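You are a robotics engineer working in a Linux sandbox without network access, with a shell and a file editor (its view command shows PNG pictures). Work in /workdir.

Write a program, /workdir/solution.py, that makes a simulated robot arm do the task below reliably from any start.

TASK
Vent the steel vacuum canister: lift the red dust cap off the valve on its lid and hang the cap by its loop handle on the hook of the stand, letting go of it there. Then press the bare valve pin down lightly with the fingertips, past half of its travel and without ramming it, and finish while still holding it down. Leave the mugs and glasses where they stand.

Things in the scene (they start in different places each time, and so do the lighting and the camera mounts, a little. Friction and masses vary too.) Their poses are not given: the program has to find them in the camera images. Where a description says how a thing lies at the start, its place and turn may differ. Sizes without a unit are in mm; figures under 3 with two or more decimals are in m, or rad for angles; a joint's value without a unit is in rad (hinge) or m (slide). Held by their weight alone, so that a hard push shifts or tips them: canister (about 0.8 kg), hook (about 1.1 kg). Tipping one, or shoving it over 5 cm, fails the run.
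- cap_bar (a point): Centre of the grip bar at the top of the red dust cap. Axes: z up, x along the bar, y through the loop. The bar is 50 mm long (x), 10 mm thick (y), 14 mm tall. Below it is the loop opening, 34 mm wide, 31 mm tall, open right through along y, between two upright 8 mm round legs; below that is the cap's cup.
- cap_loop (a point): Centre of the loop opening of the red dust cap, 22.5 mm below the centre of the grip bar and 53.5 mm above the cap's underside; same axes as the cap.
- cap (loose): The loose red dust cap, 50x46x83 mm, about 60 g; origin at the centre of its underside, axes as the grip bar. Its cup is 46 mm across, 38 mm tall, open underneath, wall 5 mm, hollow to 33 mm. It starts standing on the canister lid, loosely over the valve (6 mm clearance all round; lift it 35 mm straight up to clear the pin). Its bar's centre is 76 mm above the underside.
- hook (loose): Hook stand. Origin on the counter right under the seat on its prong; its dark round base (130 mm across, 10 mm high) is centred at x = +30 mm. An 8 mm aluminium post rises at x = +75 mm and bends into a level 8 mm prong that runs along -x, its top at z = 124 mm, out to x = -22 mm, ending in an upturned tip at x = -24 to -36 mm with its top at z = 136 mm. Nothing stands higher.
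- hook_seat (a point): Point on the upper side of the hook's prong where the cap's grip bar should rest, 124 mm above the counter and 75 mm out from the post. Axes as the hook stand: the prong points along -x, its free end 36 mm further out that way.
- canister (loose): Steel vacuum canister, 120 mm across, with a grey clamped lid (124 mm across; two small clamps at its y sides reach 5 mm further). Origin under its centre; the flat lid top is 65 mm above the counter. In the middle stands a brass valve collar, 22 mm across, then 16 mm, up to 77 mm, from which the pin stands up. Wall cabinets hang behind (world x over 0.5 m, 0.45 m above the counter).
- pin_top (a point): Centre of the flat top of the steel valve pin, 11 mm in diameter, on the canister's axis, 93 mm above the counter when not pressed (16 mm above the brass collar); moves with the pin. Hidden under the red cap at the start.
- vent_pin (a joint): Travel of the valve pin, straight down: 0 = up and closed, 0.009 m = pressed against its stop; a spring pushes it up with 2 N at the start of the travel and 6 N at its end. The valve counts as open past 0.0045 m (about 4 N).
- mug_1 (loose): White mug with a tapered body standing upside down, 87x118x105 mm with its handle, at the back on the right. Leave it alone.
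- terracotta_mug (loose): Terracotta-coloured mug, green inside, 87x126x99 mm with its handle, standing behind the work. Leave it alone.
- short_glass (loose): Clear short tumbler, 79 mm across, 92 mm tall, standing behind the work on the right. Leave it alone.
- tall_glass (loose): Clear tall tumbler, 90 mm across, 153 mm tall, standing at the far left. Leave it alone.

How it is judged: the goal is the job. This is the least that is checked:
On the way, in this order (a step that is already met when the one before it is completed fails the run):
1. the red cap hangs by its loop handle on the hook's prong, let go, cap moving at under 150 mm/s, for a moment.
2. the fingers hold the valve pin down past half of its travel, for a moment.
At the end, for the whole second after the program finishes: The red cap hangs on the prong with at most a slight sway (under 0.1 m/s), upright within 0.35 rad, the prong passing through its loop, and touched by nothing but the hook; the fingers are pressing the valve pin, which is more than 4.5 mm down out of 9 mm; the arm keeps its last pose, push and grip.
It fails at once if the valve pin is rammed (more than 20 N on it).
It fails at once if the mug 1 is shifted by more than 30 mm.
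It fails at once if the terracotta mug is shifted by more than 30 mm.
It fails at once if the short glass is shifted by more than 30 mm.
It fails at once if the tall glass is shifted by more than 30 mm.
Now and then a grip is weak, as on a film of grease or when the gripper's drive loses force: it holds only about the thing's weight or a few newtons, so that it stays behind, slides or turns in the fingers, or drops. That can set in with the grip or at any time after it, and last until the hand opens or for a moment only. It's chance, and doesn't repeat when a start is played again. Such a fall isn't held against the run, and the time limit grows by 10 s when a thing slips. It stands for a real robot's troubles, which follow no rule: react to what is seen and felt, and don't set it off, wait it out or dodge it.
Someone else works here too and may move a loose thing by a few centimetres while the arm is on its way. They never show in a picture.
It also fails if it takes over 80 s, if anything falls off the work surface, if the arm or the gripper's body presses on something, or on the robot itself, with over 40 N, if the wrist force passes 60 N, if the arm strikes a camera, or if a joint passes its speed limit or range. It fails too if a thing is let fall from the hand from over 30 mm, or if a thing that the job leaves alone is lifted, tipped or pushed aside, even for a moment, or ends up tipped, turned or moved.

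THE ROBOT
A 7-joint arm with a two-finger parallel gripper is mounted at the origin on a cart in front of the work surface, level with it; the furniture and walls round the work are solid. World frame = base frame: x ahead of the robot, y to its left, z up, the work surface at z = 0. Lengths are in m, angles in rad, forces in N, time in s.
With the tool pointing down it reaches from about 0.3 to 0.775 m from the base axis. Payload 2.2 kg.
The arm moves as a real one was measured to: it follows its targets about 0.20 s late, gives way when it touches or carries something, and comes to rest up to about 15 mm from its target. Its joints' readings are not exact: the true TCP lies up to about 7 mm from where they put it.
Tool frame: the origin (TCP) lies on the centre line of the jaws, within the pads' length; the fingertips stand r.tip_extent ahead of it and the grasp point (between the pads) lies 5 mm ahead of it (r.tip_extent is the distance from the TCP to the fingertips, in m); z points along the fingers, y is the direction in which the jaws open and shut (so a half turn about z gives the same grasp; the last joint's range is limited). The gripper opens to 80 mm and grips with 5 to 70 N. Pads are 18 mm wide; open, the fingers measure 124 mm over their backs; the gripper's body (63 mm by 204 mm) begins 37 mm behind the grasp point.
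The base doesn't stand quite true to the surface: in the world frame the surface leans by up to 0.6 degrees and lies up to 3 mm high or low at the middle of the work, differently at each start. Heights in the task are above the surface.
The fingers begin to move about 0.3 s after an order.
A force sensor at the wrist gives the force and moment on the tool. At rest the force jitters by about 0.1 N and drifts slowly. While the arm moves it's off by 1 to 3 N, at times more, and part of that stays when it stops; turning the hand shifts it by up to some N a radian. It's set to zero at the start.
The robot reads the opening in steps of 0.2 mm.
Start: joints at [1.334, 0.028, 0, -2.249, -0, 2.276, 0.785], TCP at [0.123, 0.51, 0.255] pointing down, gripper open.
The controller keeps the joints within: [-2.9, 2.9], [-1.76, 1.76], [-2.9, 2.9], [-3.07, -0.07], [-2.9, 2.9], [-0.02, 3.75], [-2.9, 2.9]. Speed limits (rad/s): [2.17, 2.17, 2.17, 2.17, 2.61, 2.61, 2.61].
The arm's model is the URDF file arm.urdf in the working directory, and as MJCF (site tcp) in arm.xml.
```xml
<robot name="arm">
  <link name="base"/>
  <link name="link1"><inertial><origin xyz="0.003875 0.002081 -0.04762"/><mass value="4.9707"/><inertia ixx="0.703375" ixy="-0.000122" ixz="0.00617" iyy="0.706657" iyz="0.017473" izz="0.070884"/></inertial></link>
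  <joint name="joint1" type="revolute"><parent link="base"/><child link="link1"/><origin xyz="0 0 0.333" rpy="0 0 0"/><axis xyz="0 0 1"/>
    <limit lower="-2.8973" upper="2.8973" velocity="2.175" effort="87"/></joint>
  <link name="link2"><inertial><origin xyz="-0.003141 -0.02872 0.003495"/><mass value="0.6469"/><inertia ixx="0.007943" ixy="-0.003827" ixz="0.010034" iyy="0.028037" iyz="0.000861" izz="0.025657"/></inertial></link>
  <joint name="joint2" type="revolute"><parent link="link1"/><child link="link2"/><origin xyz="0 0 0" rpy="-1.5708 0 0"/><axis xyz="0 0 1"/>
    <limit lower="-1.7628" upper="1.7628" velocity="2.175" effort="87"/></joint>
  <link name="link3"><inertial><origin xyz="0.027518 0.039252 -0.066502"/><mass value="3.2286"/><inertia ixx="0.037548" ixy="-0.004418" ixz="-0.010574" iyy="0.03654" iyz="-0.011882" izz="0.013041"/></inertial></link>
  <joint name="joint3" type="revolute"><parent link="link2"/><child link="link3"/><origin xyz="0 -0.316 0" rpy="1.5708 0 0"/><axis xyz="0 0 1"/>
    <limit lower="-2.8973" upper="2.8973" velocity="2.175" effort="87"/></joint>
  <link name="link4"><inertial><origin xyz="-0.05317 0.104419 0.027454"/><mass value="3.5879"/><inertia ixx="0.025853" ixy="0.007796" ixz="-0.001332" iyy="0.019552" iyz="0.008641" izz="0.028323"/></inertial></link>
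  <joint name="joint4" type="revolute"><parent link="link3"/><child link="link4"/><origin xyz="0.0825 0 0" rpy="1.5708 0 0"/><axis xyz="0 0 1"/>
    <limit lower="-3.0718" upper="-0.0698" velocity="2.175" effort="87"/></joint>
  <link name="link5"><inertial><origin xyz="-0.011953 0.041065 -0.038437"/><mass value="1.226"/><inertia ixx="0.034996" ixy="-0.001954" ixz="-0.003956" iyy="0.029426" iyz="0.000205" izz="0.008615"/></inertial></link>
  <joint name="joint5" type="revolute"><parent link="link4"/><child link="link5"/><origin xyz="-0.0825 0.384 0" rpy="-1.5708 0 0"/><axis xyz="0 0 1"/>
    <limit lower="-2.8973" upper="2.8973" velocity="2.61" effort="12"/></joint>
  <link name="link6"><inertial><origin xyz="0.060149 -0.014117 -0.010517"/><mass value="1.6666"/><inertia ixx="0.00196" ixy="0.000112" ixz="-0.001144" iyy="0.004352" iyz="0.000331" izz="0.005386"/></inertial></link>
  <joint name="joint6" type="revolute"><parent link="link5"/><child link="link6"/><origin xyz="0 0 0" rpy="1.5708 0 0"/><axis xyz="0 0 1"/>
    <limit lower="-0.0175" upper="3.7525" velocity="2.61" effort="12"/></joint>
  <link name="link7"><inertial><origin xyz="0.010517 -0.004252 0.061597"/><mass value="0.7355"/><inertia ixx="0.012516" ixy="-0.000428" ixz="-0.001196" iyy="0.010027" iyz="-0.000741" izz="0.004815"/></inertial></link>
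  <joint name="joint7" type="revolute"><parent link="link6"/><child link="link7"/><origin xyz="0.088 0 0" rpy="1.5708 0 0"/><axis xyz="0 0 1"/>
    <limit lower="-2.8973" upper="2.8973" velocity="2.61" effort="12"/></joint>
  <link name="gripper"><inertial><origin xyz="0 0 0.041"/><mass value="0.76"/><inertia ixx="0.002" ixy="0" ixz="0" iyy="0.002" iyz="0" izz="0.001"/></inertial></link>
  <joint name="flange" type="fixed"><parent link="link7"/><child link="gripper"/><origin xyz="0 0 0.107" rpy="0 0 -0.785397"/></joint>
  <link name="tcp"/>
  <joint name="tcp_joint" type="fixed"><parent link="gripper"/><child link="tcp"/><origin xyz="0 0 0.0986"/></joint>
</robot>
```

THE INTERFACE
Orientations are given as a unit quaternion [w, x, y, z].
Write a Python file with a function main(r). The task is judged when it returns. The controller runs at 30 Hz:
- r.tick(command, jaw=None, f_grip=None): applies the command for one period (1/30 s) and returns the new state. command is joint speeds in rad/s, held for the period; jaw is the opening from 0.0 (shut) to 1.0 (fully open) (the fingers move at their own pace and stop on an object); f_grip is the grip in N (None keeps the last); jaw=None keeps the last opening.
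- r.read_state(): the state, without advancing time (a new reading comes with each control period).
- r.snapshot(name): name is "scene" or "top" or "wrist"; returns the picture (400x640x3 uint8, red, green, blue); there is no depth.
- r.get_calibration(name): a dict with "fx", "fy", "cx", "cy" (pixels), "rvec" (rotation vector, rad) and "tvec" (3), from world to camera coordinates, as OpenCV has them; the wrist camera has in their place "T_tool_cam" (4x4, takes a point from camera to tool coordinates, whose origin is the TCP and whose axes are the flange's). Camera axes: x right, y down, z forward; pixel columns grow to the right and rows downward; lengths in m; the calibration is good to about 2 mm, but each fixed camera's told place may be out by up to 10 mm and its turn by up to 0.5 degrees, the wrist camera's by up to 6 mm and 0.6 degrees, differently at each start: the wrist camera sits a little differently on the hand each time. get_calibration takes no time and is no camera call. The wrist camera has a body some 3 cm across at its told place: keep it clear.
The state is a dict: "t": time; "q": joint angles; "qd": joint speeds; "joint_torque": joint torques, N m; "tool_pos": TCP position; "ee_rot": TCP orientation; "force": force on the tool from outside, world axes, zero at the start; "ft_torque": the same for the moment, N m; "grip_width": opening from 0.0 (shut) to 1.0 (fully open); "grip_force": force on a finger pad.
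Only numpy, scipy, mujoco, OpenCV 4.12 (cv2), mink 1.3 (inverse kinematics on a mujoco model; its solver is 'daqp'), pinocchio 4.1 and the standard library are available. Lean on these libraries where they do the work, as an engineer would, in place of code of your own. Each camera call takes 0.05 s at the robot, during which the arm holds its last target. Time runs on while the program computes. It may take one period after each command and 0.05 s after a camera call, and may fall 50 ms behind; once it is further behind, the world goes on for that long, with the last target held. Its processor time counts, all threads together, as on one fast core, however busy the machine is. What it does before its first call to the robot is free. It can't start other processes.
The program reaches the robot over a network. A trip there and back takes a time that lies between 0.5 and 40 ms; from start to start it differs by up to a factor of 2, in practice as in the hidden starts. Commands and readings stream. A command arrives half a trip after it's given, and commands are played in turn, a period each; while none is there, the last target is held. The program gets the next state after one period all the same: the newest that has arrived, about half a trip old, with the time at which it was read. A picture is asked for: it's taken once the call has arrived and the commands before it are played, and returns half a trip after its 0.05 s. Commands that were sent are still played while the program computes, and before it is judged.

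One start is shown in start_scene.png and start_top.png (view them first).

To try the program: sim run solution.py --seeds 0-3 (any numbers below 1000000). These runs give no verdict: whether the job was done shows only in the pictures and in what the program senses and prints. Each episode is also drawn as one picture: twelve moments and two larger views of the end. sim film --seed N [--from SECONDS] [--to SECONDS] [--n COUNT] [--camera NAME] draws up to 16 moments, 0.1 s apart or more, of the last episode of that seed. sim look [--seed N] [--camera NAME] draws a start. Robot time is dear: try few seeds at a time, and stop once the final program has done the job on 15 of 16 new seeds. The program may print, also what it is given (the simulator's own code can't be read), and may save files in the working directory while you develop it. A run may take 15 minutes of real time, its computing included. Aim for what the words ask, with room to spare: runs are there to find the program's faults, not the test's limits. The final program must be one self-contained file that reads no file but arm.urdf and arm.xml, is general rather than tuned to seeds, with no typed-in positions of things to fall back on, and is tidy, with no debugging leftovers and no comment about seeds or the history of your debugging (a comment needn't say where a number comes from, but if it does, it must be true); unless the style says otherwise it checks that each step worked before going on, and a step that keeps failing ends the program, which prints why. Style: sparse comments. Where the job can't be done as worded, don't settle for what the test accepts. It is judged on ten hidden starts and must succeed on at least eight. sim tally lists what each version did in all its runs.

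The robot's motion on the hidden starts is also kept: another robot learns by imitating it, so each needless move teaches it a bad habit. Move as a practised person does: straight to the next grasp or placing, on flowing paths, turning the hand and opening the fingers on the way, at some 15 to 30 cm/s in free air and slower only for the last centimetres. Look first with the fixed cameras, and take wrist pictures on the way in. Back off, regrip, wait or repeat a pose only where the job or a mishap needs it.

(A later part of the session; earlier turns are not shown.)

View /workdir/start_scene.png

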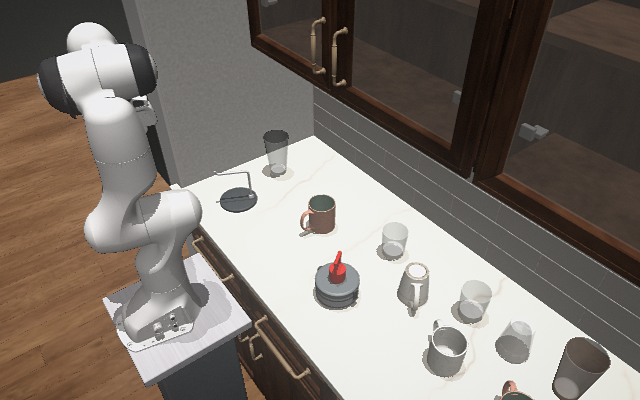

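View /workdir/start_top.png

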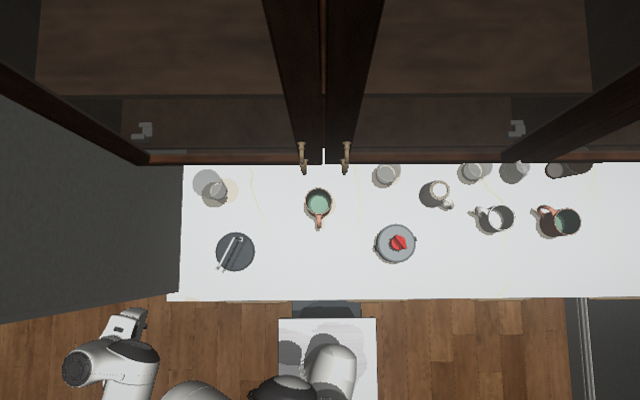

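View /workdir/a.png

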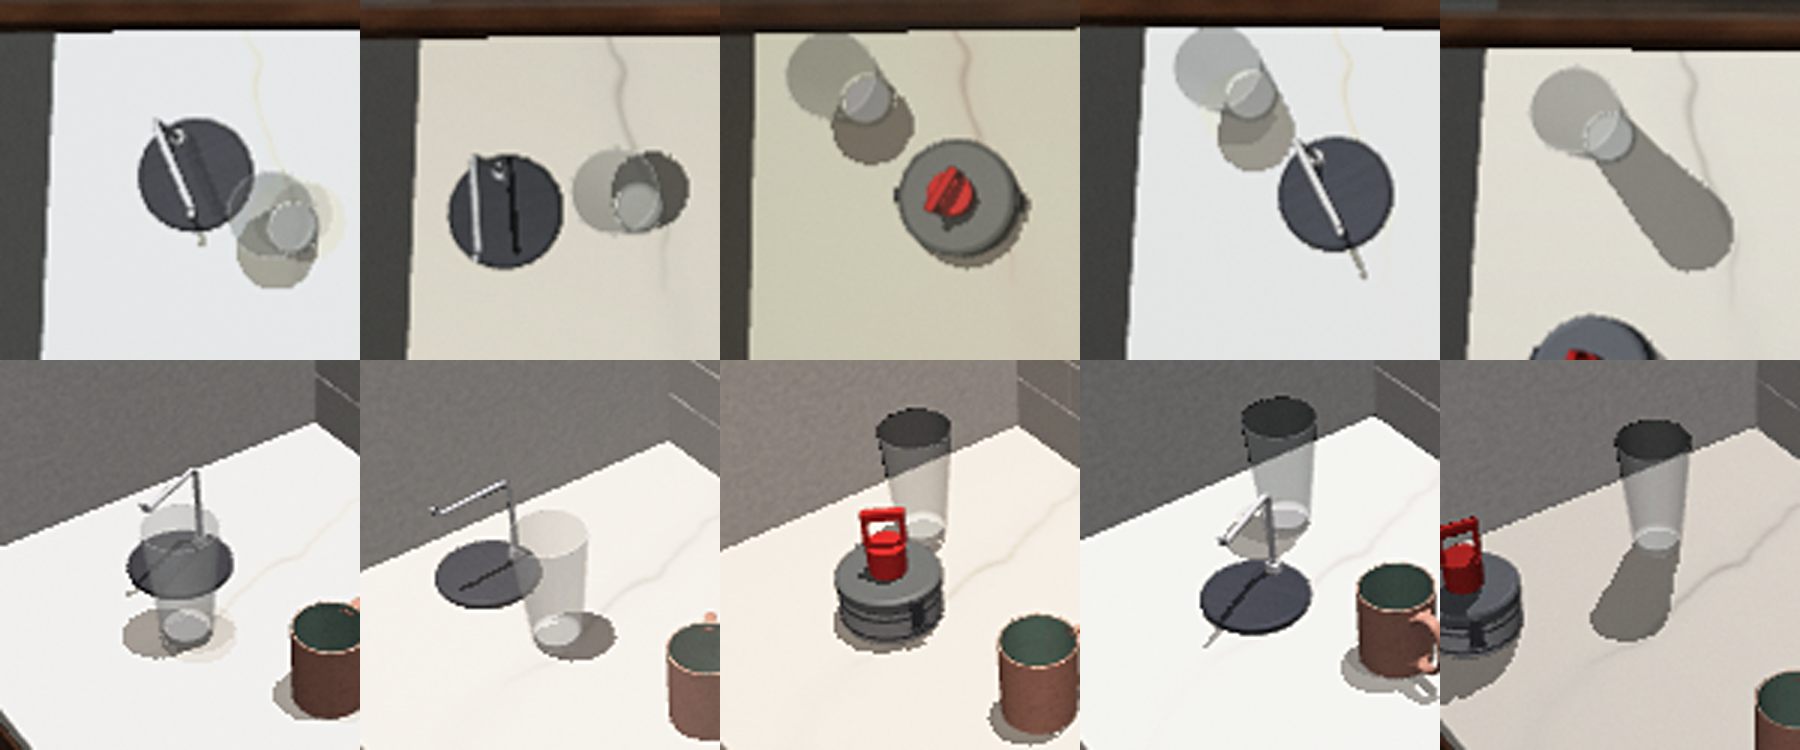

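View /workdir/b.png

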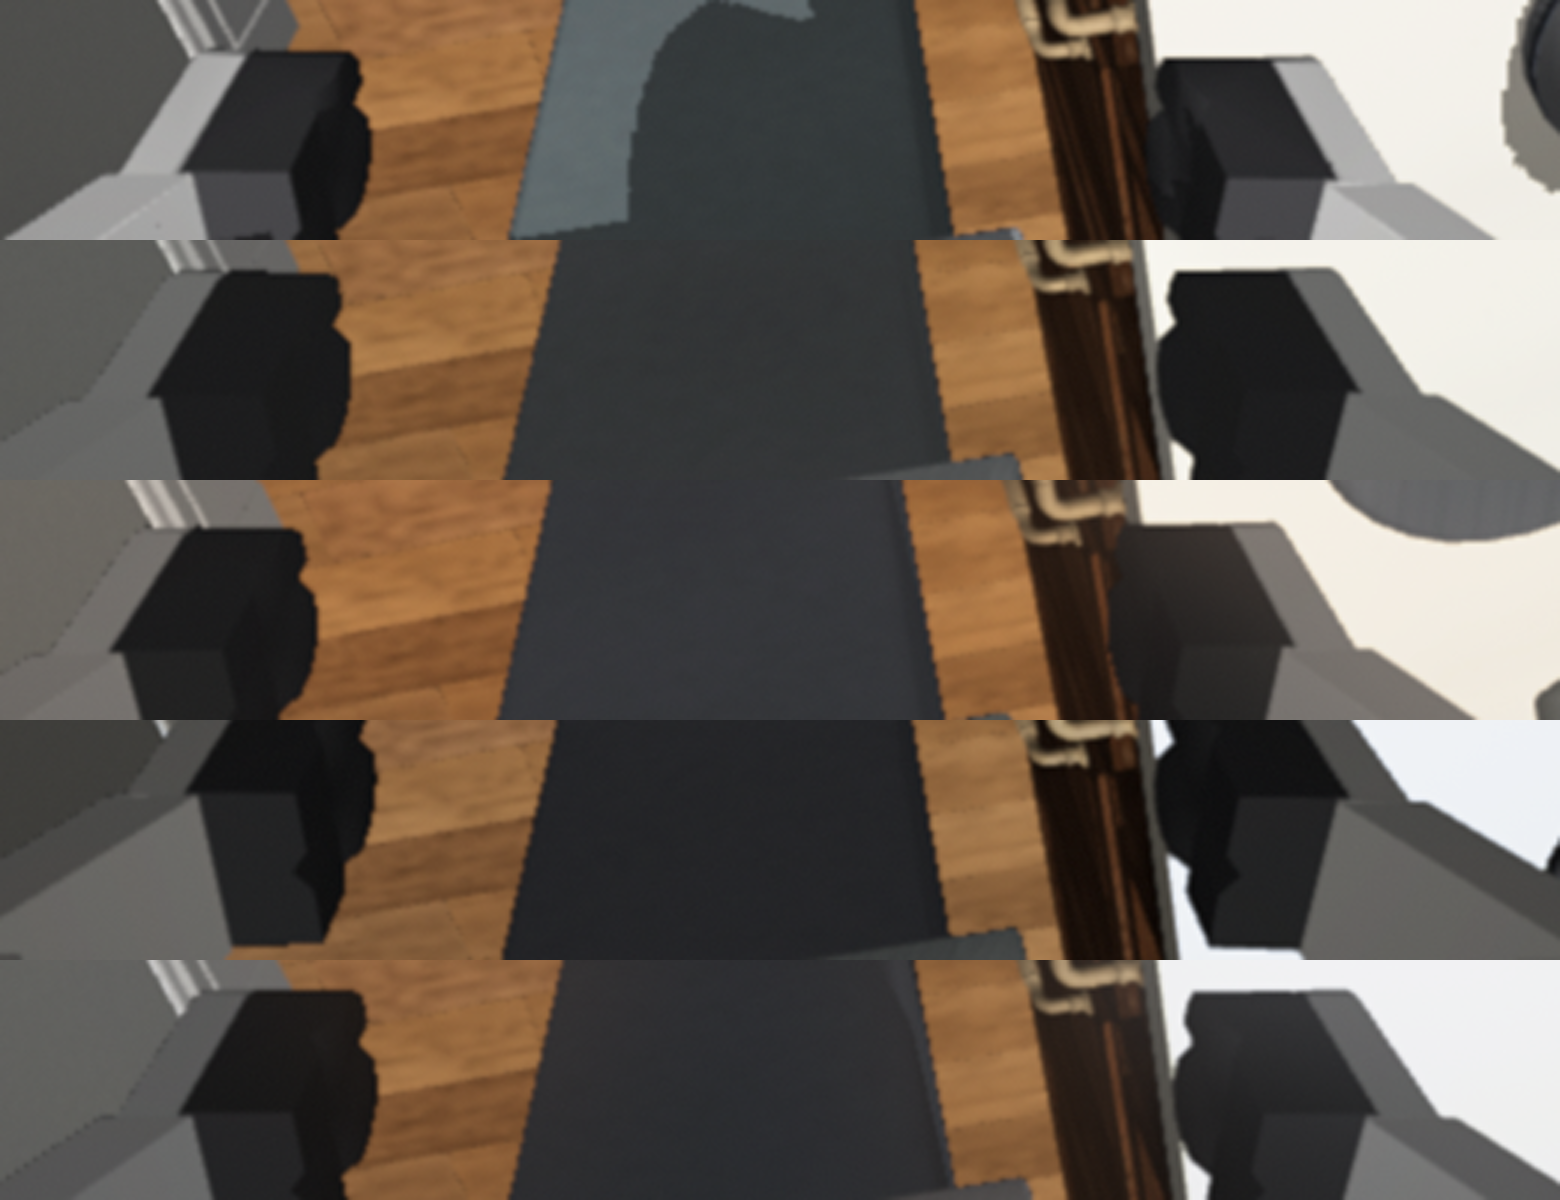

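```bash
cd /workdir; cat > p1_vision.py <<'E'
"""Hang the canister's dust cap on the hook, then hold the valve pin down."""
import itertools

import cv2
import mujoco
import numpy as np
from scipy.interpolate import BSpline
from scipy.spatial.transform import Rotation

cv2.setNumThreads(1)
DT = 1 / 30
UP = np.array([0.0, 0.0, 1.0])

LID_Z, PIN_Z, SEAT_Z = 0.065, 0.093, 0.124
BAR_Z, BAR_UNDERSIDE, CUP_RADIUS = 0.076, 0.069, 0.023


class Failure(Exception):
    pass


# ---------------------------------------------------------------- geometry

def frame(pos=(0, 0, 0), rotvec=(0, 0, 0)):
    T = np.eye(4)
    T[:3, :3] = cv2.Rodrigues(np.array(rotvec, float))[0]
    T[:3, 3] = pos
    return T


def apply(T, points):
    return np.asarray(points) @ T[:3, :3].T + T[:3, 3]


def heading(T):
    return np.arctan2(T[1, 0], T[0, 0])


def wrap(angle, period=2 * np.pi):
    return (angle + period / 2) % period - period / 2


def nudge(T, step):
    """Shift a pose along the world's axes and turn it about its own."""
    return frame(step[:3]) @ T @ frame(rotvec=step[3:])


def rod(a, b, radius, end_radius=None, n=16):
    a, b = np.array(a, float), np.array(b, float)
    u, v = np.linalg.svd((b - a)[None])[2][1:]
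    turn = np.linspace(0, 2 * np.pi, n, endpoint=False)[:, None]
    ring = np.cos(turn) * u + np.sin(turn) * v
    return np.vstack([a + radius * ring, b + (end_radius or radius) * ring])


def box(*spans):
    return np.array(list(itertools.product(*spans)))


# Convex parts: (vertices, layer, sign). A part hides the outlines of parts on its own
# or a lower layer. sign is 1 if it is darker than its surroundings, 0 if unknown.
CAP = [(rod((0, 0, 0), (0, 0, 0.038), CUP_RADIUS, n=32), 0, 1),
       (rod((0.021, 0, 0.038), (0.021, 0, 0.07), 0.004), 0, 1),
       (rod((-0.021, 0, 0.038), (-0.021, 0, 0.07), 0.004), 0, 1),
       (box((-0.025, 0.025), (-0.005, 0.005), (0.069, 0.083)), 0, 1)]
HOOK = [(rod((0.03, 0, 0), (0.03, 0, 0.01), 0.065, n=64), 0, 1),
        (rod((0.075, 0, 0.02), (0.075, 0, 0.12), 0.004), 1, 0),
        (rod((0.075, 0, 0.12), (-0.022, 0, 0.12), 0.004), 1, 0),
        (rod((-0.022, 0, 0.12), (-0.034, 0, 0.134), 0.004), 1, 0)]
CANISTER = [(rod((0, 0, 0.06), (0, 0, 0.064), 0.062, n=64), 0, 0),
            (rod((0, 0, LID_Z), (0, 0, 0.071), 0.011, n=24), 1, 0),
            (rod((0, 0, 0.077), (0, 0, PIN_Z), 0.0055), 1, 0)]
GLASS = [(rod((0, 0, 0), (0, 0, 0.153), 0.028, 0.045, n=32), 0, 1)]


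# ---------------------------------------------------------------- vision

class View:
    """A picture with its camera's pose; `light` and `unred` are the channels that edges are sought in."""

    def __init__(self, image, calibration, pose=None):
        c = calibration
        self.focal, self.centre = np.array([c["fx"], c["fy"]]), np.array([c["cx"], c["cy"]])
        self.place(np.linalg.inv(frame(c["tvec"], c["rvec"])) if pose is None else pose)
        self.image = image
        red, green, blue = (channel.astype(np.float32) for channel in cv2.split(image))
        self.light = cv2.log(red + green + blue + 60)
        self.unred = 1 - np.clip((red - green - 3 * np.abs(green - blue)) / (red + 20), 0, 0.6)
        self.red = (self.unred < 0.7).astype(np.uint8)
        self.hidden = np.zeros(image.shape[:2], np.uint8)

    def place(self, pose):
        self.pose, self.inverse = pose, np.linalg.inv(pose)

    def project(self, points):
        p = apply(self.inverse, points)
        return p[..., :2] / np.maximum(p[..., 2:], 0.01) * self.focal + self.centre

    def ray(self, pixels):
        d = (np.asarray(pixels) - self.centre) / self.focal
        return d @ self.pose[:3, :2].T + self.pose[:3, 2]

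    def on_plane(self, pixels, z):
        d, eye = self.ray(pixels), self.pose[:3, 3]
        return eye + d * (z - eye[2]) / d[..., 2:]

    def hide(self, points):
        hull = cv2.convexHull(self.project(points).round().astype(np.int32))
        cv2.fillConvexPoly(self.hidden, hull, 1)

    def shows(self, pixels):
        return sample(1 - self.hidden, pixels[None], cv2.INTER_NEAREST, cv2.BORDER_CONSTANT)[0] > 0


def sample(image, pixels, mode=cv2.INTER_LINEAR, border=cv2.BORDER_REPLICATE):
    return cv2.remap(image, pixels.astype(np.float32), None, mode, borderMode=border)


def outline(view, parts, T, spacing=5.0):
    """Points of a model's outline in its own frame, their outward normals in the picture and their signs."""
    hulls = []
    for vertices, _, _ in parts:
        pixels = view.project(apply(T, vertices))
        order = cv2.convexHull(pixels.astype(np.float32), returnPoints=False)[:, 0]
        corners = pixels[order]
        sides = np.roll(corners, -1, 0) - corners
        lengths = np.linalg.norm(sides, axis=1) + 1e-9
        hulls.append((vertices[order], corners, sides[:, ::-1] * (1, -1) / lengths[:, None], lengths))
    found = []
    for i, (vertices, _, normals, lengths) in enumerate(hulls):
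        ends = np.r_[0, np.cumsum(lengths)]
        along = np.linspace(0, ends[-1], int(np.clip(ends[-1] / spacing, 8, 120)), endpoint=False)
        k = np.searchsorted(ends, along, side="right") - 1
        share = ((along - ends[k]) / lengths[k])[:, None]
        points = vertices[k] * (1 - share) + vertices[(k + 1) % len(vertices)] * share
        pixels = view.project(apply(T, points))
        keep = np.ones(len(k), bool)
        for j, (_, corners, outward, _) in enumerate(hulls):
            if j != i and parts[j][1] >= parts[i][1]:
                keep &= (pixels @ outward.T - (corners * outward).sum(1)).max(1) > 1
        found.append((points[keep], normals[k][keep], np.full(keep.sum(), parts[i][2])))
    return [np.concatenate(column) for column in zip(*found)]


def slopes(channel, blur, soft=0.03):
    """Gradient directions, fading out where the contrast is under `soft`."""
    smooth = cv2.GaussianBlur(channel, (0, 0), blur)
    gx, gy = (cv2.Sobel(smooth, cv2.CV_32F, *d, scale=blur / 8) for d in ((1, 0), (0, 1)))
    size = cv2.magnitude(gx, gy) + soft
    return cv2.merge([gx / size, gy / size])


def agreement(view, field, edges, T, shifts):
    """How well the outline lies on the picture's edges, for each shift of the pose."""
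    points, normals, signs = edges
    pixels = view.project(apply(T, points) + shifts[:, None])
    g = sample(field, pixels, border=cv2.BORDER_CONSTANT)
    across = g[..., 0] * normals[:, 0] + g[..., 1] * normals[:, 1]
    return (np.abs(across) * np.where(signs > 0, across, np.abs(across))).mean(1)


def grid(xs, ys, zs=(0.0,)):
    return np.stack(np.meshgrid(xs, ys, zs, indexing="ij"), -1).reshape(-1, 3)


def square(reach, step):
    offsets = np.arange(-reach, reach + step / 2, step)
    return grid(offsets, offsets)


def search(view, field, parts, poses, shifts, spacing=5.0):
    """The best of the poses, each tried at all shifts, and its score."""
    best = (-np.inf, None)
    for T in poses:
        score = agreement(view, field, outline(view, parts, T, spacing), T, shifts)
        if score.max() > best[0]:
            best = (score.max(), frame(shifts[score.argmax()]) @ T)
    return best[1], best[0]


def edge_offsets(channel, pixels, normals, signs, reach):
    """Distance along each normal to the likeliest edge, and whether there is one."""
    steps = np.arange(-reach - 2, reach + 3.0)
    line = pixels[:, None] + steps[:, None] * normals[:, None]
    side = normals[:, None, ::-1] * (1, -1)
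    profile = sum(sample(channel, line + k * side) for k in (-1, 0, 1)) / 3
    rise = profile[:, 2:] - profile[:, :-2]
    rise = np.where(signs[:, None] > 0, rise, np.abs(rise))
    left, mid, right = rise[:, :-2], rise[:, 1:-1], rise[:, 2:]
    at = steps[2:-2]
    merit = np.sqrt(mid.clip(0)) * ((mid >= left) & (mid > right)) * np.exp(-(at / reach) ** 2)
    pick = np.arange(len(pixels)), merit.argmax(1)
    fine = (right[pick] - left[pick]) / (2 * (2 * mid[pick] - left[pick] - right[pick]).clip(1e-6))
    return at[pick[1]] + fine.clip(-0.5, 0.5), (merit[pick] > 0) & (mid[pick] > 0.05)


def refine(view, channel, edges_at, T, spread, reaches=(10, 6, 4, 3, 2)):
    """Pull an outline onto the picture's edges. `spread` is how far each of the pose's six
    coordinates may be out. Returns the pose and the share of the visible outline that fits."""
    spread, moved, fit = np.array(spread, float), np.zeros(6), 0.0
    for reach in reaches:
        pose = nudge(T, moved * spread)
        points, normals, signs = edges_at(pose)
        pixels = view.project(apply(pose, points))
        seen = view.shows(pixels)
        if seen.sum() < 12:
            return T, 0.0
        points, normals, signs, pixels = points[seen], normals[seen], signs[seen], pixels[seen]
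        offset, found = edge_offsets(channel, pixels, normals, signs, reach)
        J = np.stack([((view.project(apply(nudge(pose, 0.01 * d), points)) - pixels) * normals).sum(1) * 100
                      for d in np.diag(spread)], 1)
        step = np.zeros(6)
        for _ in range(4):
            weight = 0.3 * found / (1 + ((offset - J @ step) / (0.3 * reach)) ** 2)
            step = np.linalg.solve(J.T * weight @ J + np.eye(6), J.T * weight @ offset - moved)
        moved += step
        fit = np.mean(found & (np.abs(offset - J @ step) < 1.2))
    return nudge(T, moved * spread), fit


def fit_model(view, channel, parts, T, spread, spacing=5.0, **options):
    return refine(view, channel, lambda pose: outline(view, parts, pose, spacing), T, spread, **options)


def red_blob(view):
    """Centre and area of the largest red patch, or None."""
    joined = cv2.morphologyEx(view.red, cv2.MORPH_CLOSE, np.ones((3, 3), np.uint8))
    count, _, stats, centres = cv2.connectedComponentsWithStats(joined)
    if count < 2 or stats[1:, cv2.CC_STAT_AREA].max() < 25:
        return None
    k = 1 + stats[1:, cv2.CC_STAT_AREA].argmax()
    return centres[k], stats[k, cv2.CC_STAT_AREA]


def turned(T, angles, about=(0, 0, 0)):
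    return [T @ frame(about) @ frame(rotvec=a * UP) @ frame(-np.array(about)) for a in angles]


def cap_from_afar(views, z):
    """The upright cap standing at height z, from the fixed cameras."""
    yaws = np.radians(np.arange(-90, 90, 6))
    results = []
    for view in views:
        blob = red_blob(view)
        if blob is not None:
            foot = frame(view.on_plane(blob[0], z + 0.038) - 0.038 * UP)
            field = slopes(view.unred, 0.7, 0.1)
            results.append([search(view, field, CAP, [T], square(0.012, 0.002), 1.5) for T in turned(foot, yaws)])
    if not results:
        raise Failure("the red cap is not in sight")
    best = np.argmax(sum(np.array([score for _, score in row]) for row in results))
    return frame(np.mean([row[best][0][:3, 3] for row in results], 0), yaws[best] * UP)


def counter_edges(top):
    """x of the counter's front edge and y of the wall at its left end."""
    xs, ys = np.arange(0.1, 0.6, 0.002), np.arange(-0.4, 0.7, 0.002)
    plan = sample(top.light, top.project(grid(xs, ys)).reshape(len(xs), len(ys), 2))
    front = xs[np.median(plan[2:] - plan[:-2], 1).argmax() + 1]
    behind = plan[xs > front + 0.05]
    return front, ys[np.median(behind[:, :-2] - behind[:, 2:], 0).argmax() + 1]


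def hook_from_afar(top, scene, places):
    T, score = search(top, slopes(top.light, 1.2, 0.15), HOOK[:1], [frame((-0.03, 0, 0) + places.mean(0))],
                      places - places.mean(0), 3.0)
    if score < 0.2:
        raise Failure("the hook stand is not in sight")
    yaws = np.radians(np.arange(-180, 180, 4))
    scores, bases = 0, []
    for view, slack in ((top, 0.006), (scene, 0.036)):
        field = slopes(view.light, 0.8)
        base, _ = search(view, slopes(view.light, 1.0, 0.15), HOOK[:1], [T], square(slack, 0.002), 3.0)
        bases.append(base[:3, 3])
        scores = scores + np.array([search(view, field, HOOK[1:], [P], square(0.002, 0.002), 3.0)[1]
                                    for P in turned(base, yaws, (0.03, 0, 0))])
    return turned(frame(np.mean(bases, 0)), [yaws[scores.argmax()]], (0.03, 0, 0))[0]


def glass_from_afar(top, scene, xs, ys):
    places = grid(xs, ys)
    middle = frame(places.mean(0))
    maps = []
    for view, parts in ((top, [(GLASS[0][0][32:], 0, 1)]), (scene, GLASS)):
        score = agreement(view, slopes(view.light, 0.9, 0.015), outline(view, parts, middle, 3.0),
                          middle, places - places.mean(0))
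        maps.append(score.reshape(len(xs), len(ys)).astype(np.float32))
    above = places[(maps[0] + cv2.dilate(maps[1], np.ones((13, 13), np.uint8))).argmax()]
    near = np.abs(places - above).max(1) < 0.026
    return (above + places[near][maps[1].ravel()[near].argmax()]) / 2
E
cat > t1.py <<'E'
from p1_vision import *
import pickle,glob,time
Ds=[pickle.load(open(f,'rb')) for f in sorted(glob.glob('d/p*.pkl'))]
def draw(v,items,k=2):
    im=cv2.resize(v.image,None,fx=k,fy=k,interpolation=cv2.INTER_CUBIC)
    for parts,T in items:
        for p in v.project(apply(T,outline(v,parts,T,3)[0])): cv2.circle(im,tuple(int(round(a)) for a in (p+.5)*k-.5),0,(0,255,0) ,1)
    return im
if __name__=='__main__':
  out=[]
  for i,D in enumerate(Ds):
    t=time.time()
    top,sc=View(D['top'],D['ctop']),View(D['scene'],D['cscene'])
    cap=cap_from_afar([top,sc],LID_Z);t1=time.time()-t
    fr,wall=counter_edges(top)
    pl=grid(np.arange(fr+.04,.62,.005),np.arange(-.5,wall-.04,.005));pl=pl[np.linalg.norm(pl[:,:2]-cap[:2,3],axis=1)>.1]
    hk=hook_from_afar(top,sc,pl)
    g=glass_from_afar(top,sc,np.arange(fr+.1,.7,.004),np.arange(0.05,wall-.03,.004))
    print(i,'cap',cap[:2,3].round(3),round(np.degrees(heading(cap))),'hook',hk[:2,3].round(3),round(np.degrees(heading(hk))),'edge %.3f %.3f'%(fr,wall),'glass',g[:2].round(3),'in hook',apply(np.linalg.inv(hk),g)[:2].round(3),'%.2f %.2f'%(t1,time.time()-t))
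    out.append(draw(top,[(CAP,cap),(HOOK,hk),(GLASS,frame(g))])[300:600,360:940])
  cv2.imwrite('a.png',np.vstack([np.hstack(out[i:i+4]) for i in range(0,20,4)])[...,::-1])
E
python t1.py
```

View /workdir/a.png

```text
0 cap [0.395 0.256] -6 hook [ 0.375 -0.211] -32 edge 0.216 0.494 glass [0.572 0.398] in hook [-0.155  0.621] 0.09 0.30
1 cap [ 0.432 -0.198] 0 hook [0.451 0.246] -20 edge 0.208 0.478 glass [0.594 0.282] in hook [0.122 0.083] 0.06 0.25
2 cap [ 0.459 -0.212] 36 hook [0.3   0.317] -4 edge 0.202 0.498 glass [0.568 0.344] in hook [0.265 0.046] 0.05 0.23
Traceback (most recent call last):
  File "/workdir/t1.py", line 17, in <module>
    hk=hook_from_afar(top,sc,pl)
  File "/workdir/p1_vision.py", line 275, in hook_from_afar
    scores = scores + np.array([search(view, field, HOOK[1:], [P], square(0.002, 0.002), 3.0)[1]
                                ~~~~~~^^^^^^^^^^^^^^^^^^^^^^^^^^^^^^^^^^^^^^^^^^^^^^^^^^^^^^^
  File "/workdir/p1_vision.py", line 175, in search
    score = agreement(view, field, outline(view, parts, T, spacing), T, shifts)
  File "/workdir/p1_vision.py", line 157, in agreement
    g = sample(field, pixels, border=cv2.BORDER_CONSTANT)
  File "/workdir/p1_vision.py", line 116, in sample
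    return cv2.remap(image, pixels.astype(np.float32), None, mode, borderMode=border)
           ~~~~~~~~~^^^^^^^^^^^^^^^^^^^^^^^^^^^^^^^^^^^^^^^^^^^^^^^^^^^^^^^^^^^^^^^^^
cv2.error: OpenCV(4.12.0) /io/opencv/modules/imgproc/src/imgwarp.cpp:1703: error: (-215:Assertion failed) !_map1.empty() in function 'remap'
```

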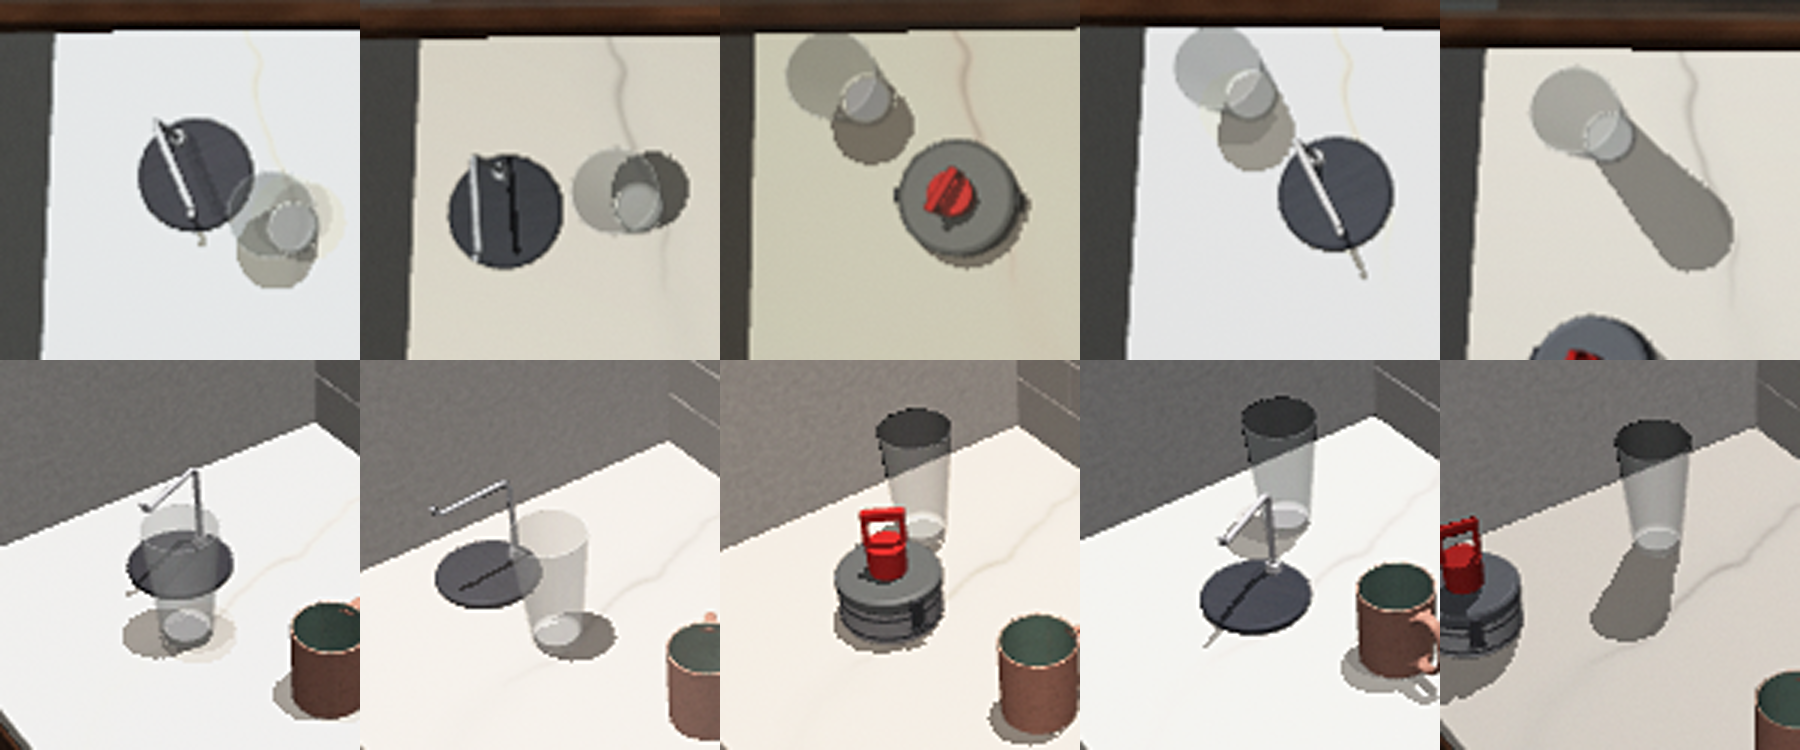

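```bash
cd /workdir; cat > t2.py <<'E'
from t1 import *
import p1_vision as V
o=V.outline
def oo(v,parts,T,sp=5):
    r=o(v,parts,T,sp)
    if len(r[0])==0:
        print(T.round(3))
        for p,_,_ in parts:
            px=v.project(apply(T,p));h=cv2.convexHull(px.astype('f4'),returnPoints=False)[:,0];print(h,cv2.contourArea(px[h].astype('f4'),True),px[h].round(2).tolist())
    return r
V.outline=oo
D=Ds[3];top,sc=View(D['top'],D['ctop']),View(D['scene'],D['cscene'])
pl=grid(np.arange(.25,.62,.005),np.arange(-.5,0,.005))
hook_from_afar(top,sc,pl)
E
python t2.py 2>&1 | head -20
```

```text
[[ 0.669 -0.743  0.     0.396]
 [ 0.743  0.669  0.    -0.243]
 [ 0.     0.     1.     0.   ]
 [ 0.     0.     0.     1.   ]]
[24  8  7  6  5  4  3  2  1  0 16 31 30 29 28 27 26 25] 72.30969164310955 [[353.1, 238.2], [352.85, 262.38], [352.73, 262.77], [352.42, 263.1], [351.97, 263.31], [351.44, 263.37], [350.92, 263.28], [350.48, 263.04], [350.2, 262.7], [350.11, 262.3], [350.22, 238.13], [350.35, 237.75], [350.67, 237.42], [351.14, 237.21], [351.69, 237.15], [352.24, 237.24], [352.7, 237.47], [353.0, 237.81]]
[ 8 24 25 26 27 28 29 30 31 16  0  1  2  3  4  5  6  7] 82.12126142112538 [[353.1, 238.2], [352.3, 264.39], [352.18, 264.78], [351.85, 265.1], [351.35, 265.3], [350.77, 265.36], [350.19, 265.27], [349.7, 265.03], [349.37, 264.7], [349.26, 264.3], [350.22, 238.13], [350.33, 237.75], [350.65, 237.43], [351.12, 237.22], [351.67, 237.15], [352.22, 237.24], [352.68, 237.48], [352.99, 237.81]]
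[ 8  9 10 11 12 13 14 30 31 16 17 18 19 20 21 22 23  7] 7.7548114731907845 [[352.3, 264.39], [352.17, 264.97], [351.83, 265.46], [351.33, 265.78], [350.75, 265.88], [350.17, 265.74], [349.68, 265.4], [349.57, 265.27], [349.25, 264.76], [349.14, 264.16], [349.27, 263.57], [349.62, 263.08], [350.13, 262.75], [350.72, 262.65], [351.31, 262.79], [351.8, 263.14], [352.12, 263.65], [352.2, 263.8]]
Traceback (most recent call last):
  File "/workdir/t2.py", line 14, in <module>
    hook_from_afar(top,sc,pl)
    ~~~~~~~~~~~~~~^^^^^^^^^^^
  File "/workdir/p1_vision.py", line 275, in hook_from_afar
    scores = scores + np.array([search(view, field, HOOK[1:], [P], square(0.002, 0.002), 3.0)[1]
                                ~~~~~~^^^^^^^^^^^^^^^^^^^^^^^^^^^^^^^^^^^^^^^^^^^^^^^^^^^^^^^
  File "/workdir/p1_vision.py", line 175, in search
    score = agreement(view, field, outline(view, parts, T, spacing), T, shifts)
  File "/workdir/p1_vision.py", line 157, in agreement
    g = sample(field, pixels, border=cv2.BORDER_CONSTANT)
  File "/workdir/p1_vision.py", line 116, in sample
    return cv2.remap(image, pixels.astype(np.float32), None, mode, borderMode=border)
```

```bash
cd /workdir; sed -i 's/\.max(1) > 1$/.max(1) > -0.3/' p1_vision.py; python t1.py
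```

View /workdir/a.png

```text
0 cap [0.395 0.256] 0 hook [ 0.375 -0.211] -32 edge 0.216 0.494 glass [0.572 0.398] in hook [-0.155  0.621] 0.07 0.24
1 cap [ 0.432 -0.198] 0 hook [0.451 0.246] -20 edge 0.208 0.478 glass [0.594 0.282] in hook [0.122 0.083] 0.06 0.23
2 cap [ 0.459 -0.212] 36 hook [0.3   0.319] -8 edge 0.202 0.498 glass [0.568 0.344] in hook [0.262 0.062] 0.06 0.24
3 cap [0.428 0.184] -6 hook [ 0.389 -0.231] 16 edge 0.212 0.490 glass [0.416 0.138] in hook [0.128 0.348] 0.06 0.23
4 cap [ 0.3   -0.293] -12 hook [0.38  0.179] -32 edge 0.208 0.486 glass [0.56 0.34] in hook [0.068 0.232] 0.06 0.23
5 cap [0.425 0.179] -24 hook [ 0.371 -0.324] -24 edge 0.198 0.488 glass [0.586 0.346] in hook [-0.076  0.7  ] 0.06 0.24
6 cap [0.42  0.349] -42 hook [ 0.432 -0.246] -12 edge 0.208 0.484 glass [0.568 0.304] in hook [0.019 0.566] 0.06 0.23
7 cap [ 0.36  -0.228] -18 hook [0.459 0.255] 28 edge 0.218 0.490 glass [0.534 0.076] in hook [-0.017 -0.193] 0.06 0.23
8 cap [ 0.435 -0.283] -42 hook [0.296 0.352] 24 edge 0.210 0.488 glass [0.556 0.33 ] in hook [ 0.229 -0.126] 0.06 0.23
9 cap [0.389 0.326] 18 hook [ 0.436 -0.195] -8 edge 0.208 0.484 glass [0.57  0.326] in hook [0.06  0.534] 0.06 0.22
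10 cap [0.385 0.202] -6 hook [ 0.326 -0.271] 24 edge 0.208 0.492 glass [0.592 0.33 ] in hook [0.488 0.441] 0.06 0.23
11 cap [0.292 0.328] -12 hook [ 0.328 -0.327] -24 edge 0.196 0.484 glass [0.548 0.328] in hook [-0.065  0.688] 0.06 0.24
12 cap [ 0.459 -0.375] -24 hook [0.302 0.296] -24 edge 0.208 0.494 glass [0.584 0.342] in hook [0.239 0.157] 0.06 0.23
13 cap [ 0.392 -0.309] -36 hook [0.392 0.169] -32 edge 0.216 0.494 glass [0.588 0.346] in hook [0.073 0.254] 0.06 0.23
14 cap [ 0.339 -0.304] 30 hook [0.466 0.189] 16 edge 0.208 0.496 glass [0.598 0.342] in hook [0.169 0.111] 0.06 0.22
15 cap [0.36  0.234] -30 hook [ 0.35  -0.341] -8 edge 0.208 0.494 glass [0.58  0.366] in hook [0.129 0.732] 0.06 0.23
16 cap [ 0.384 -0.386] -30 hook [0.474 0.306] 24 edge 0.202 0.478 glass [0.416 0.186] in hook [-0.101 -0.086] 0.06 0.22
17 cap [0.464 0.261] -30 hook [ 0.417 -0.232] 8 edge 0.198 0.494 glass [0.432 0.226] in hook [0.078 0.452] 0.06 0.22
18 cap [ 0.425 -0.226] 0 hook [0.447 0.381] 4 edge 0.212 0.494 glass [0.478 0.218] in hook [ 0.019 -0.165] 0.06 0.22
19 cap [ 0.464 -0.212] -12 hook [0.382 0.362] 4 edge 0.216 0.498 glass [0.544 0.316] in hook [ 0.158 -0.057] 0.06 0.22
```

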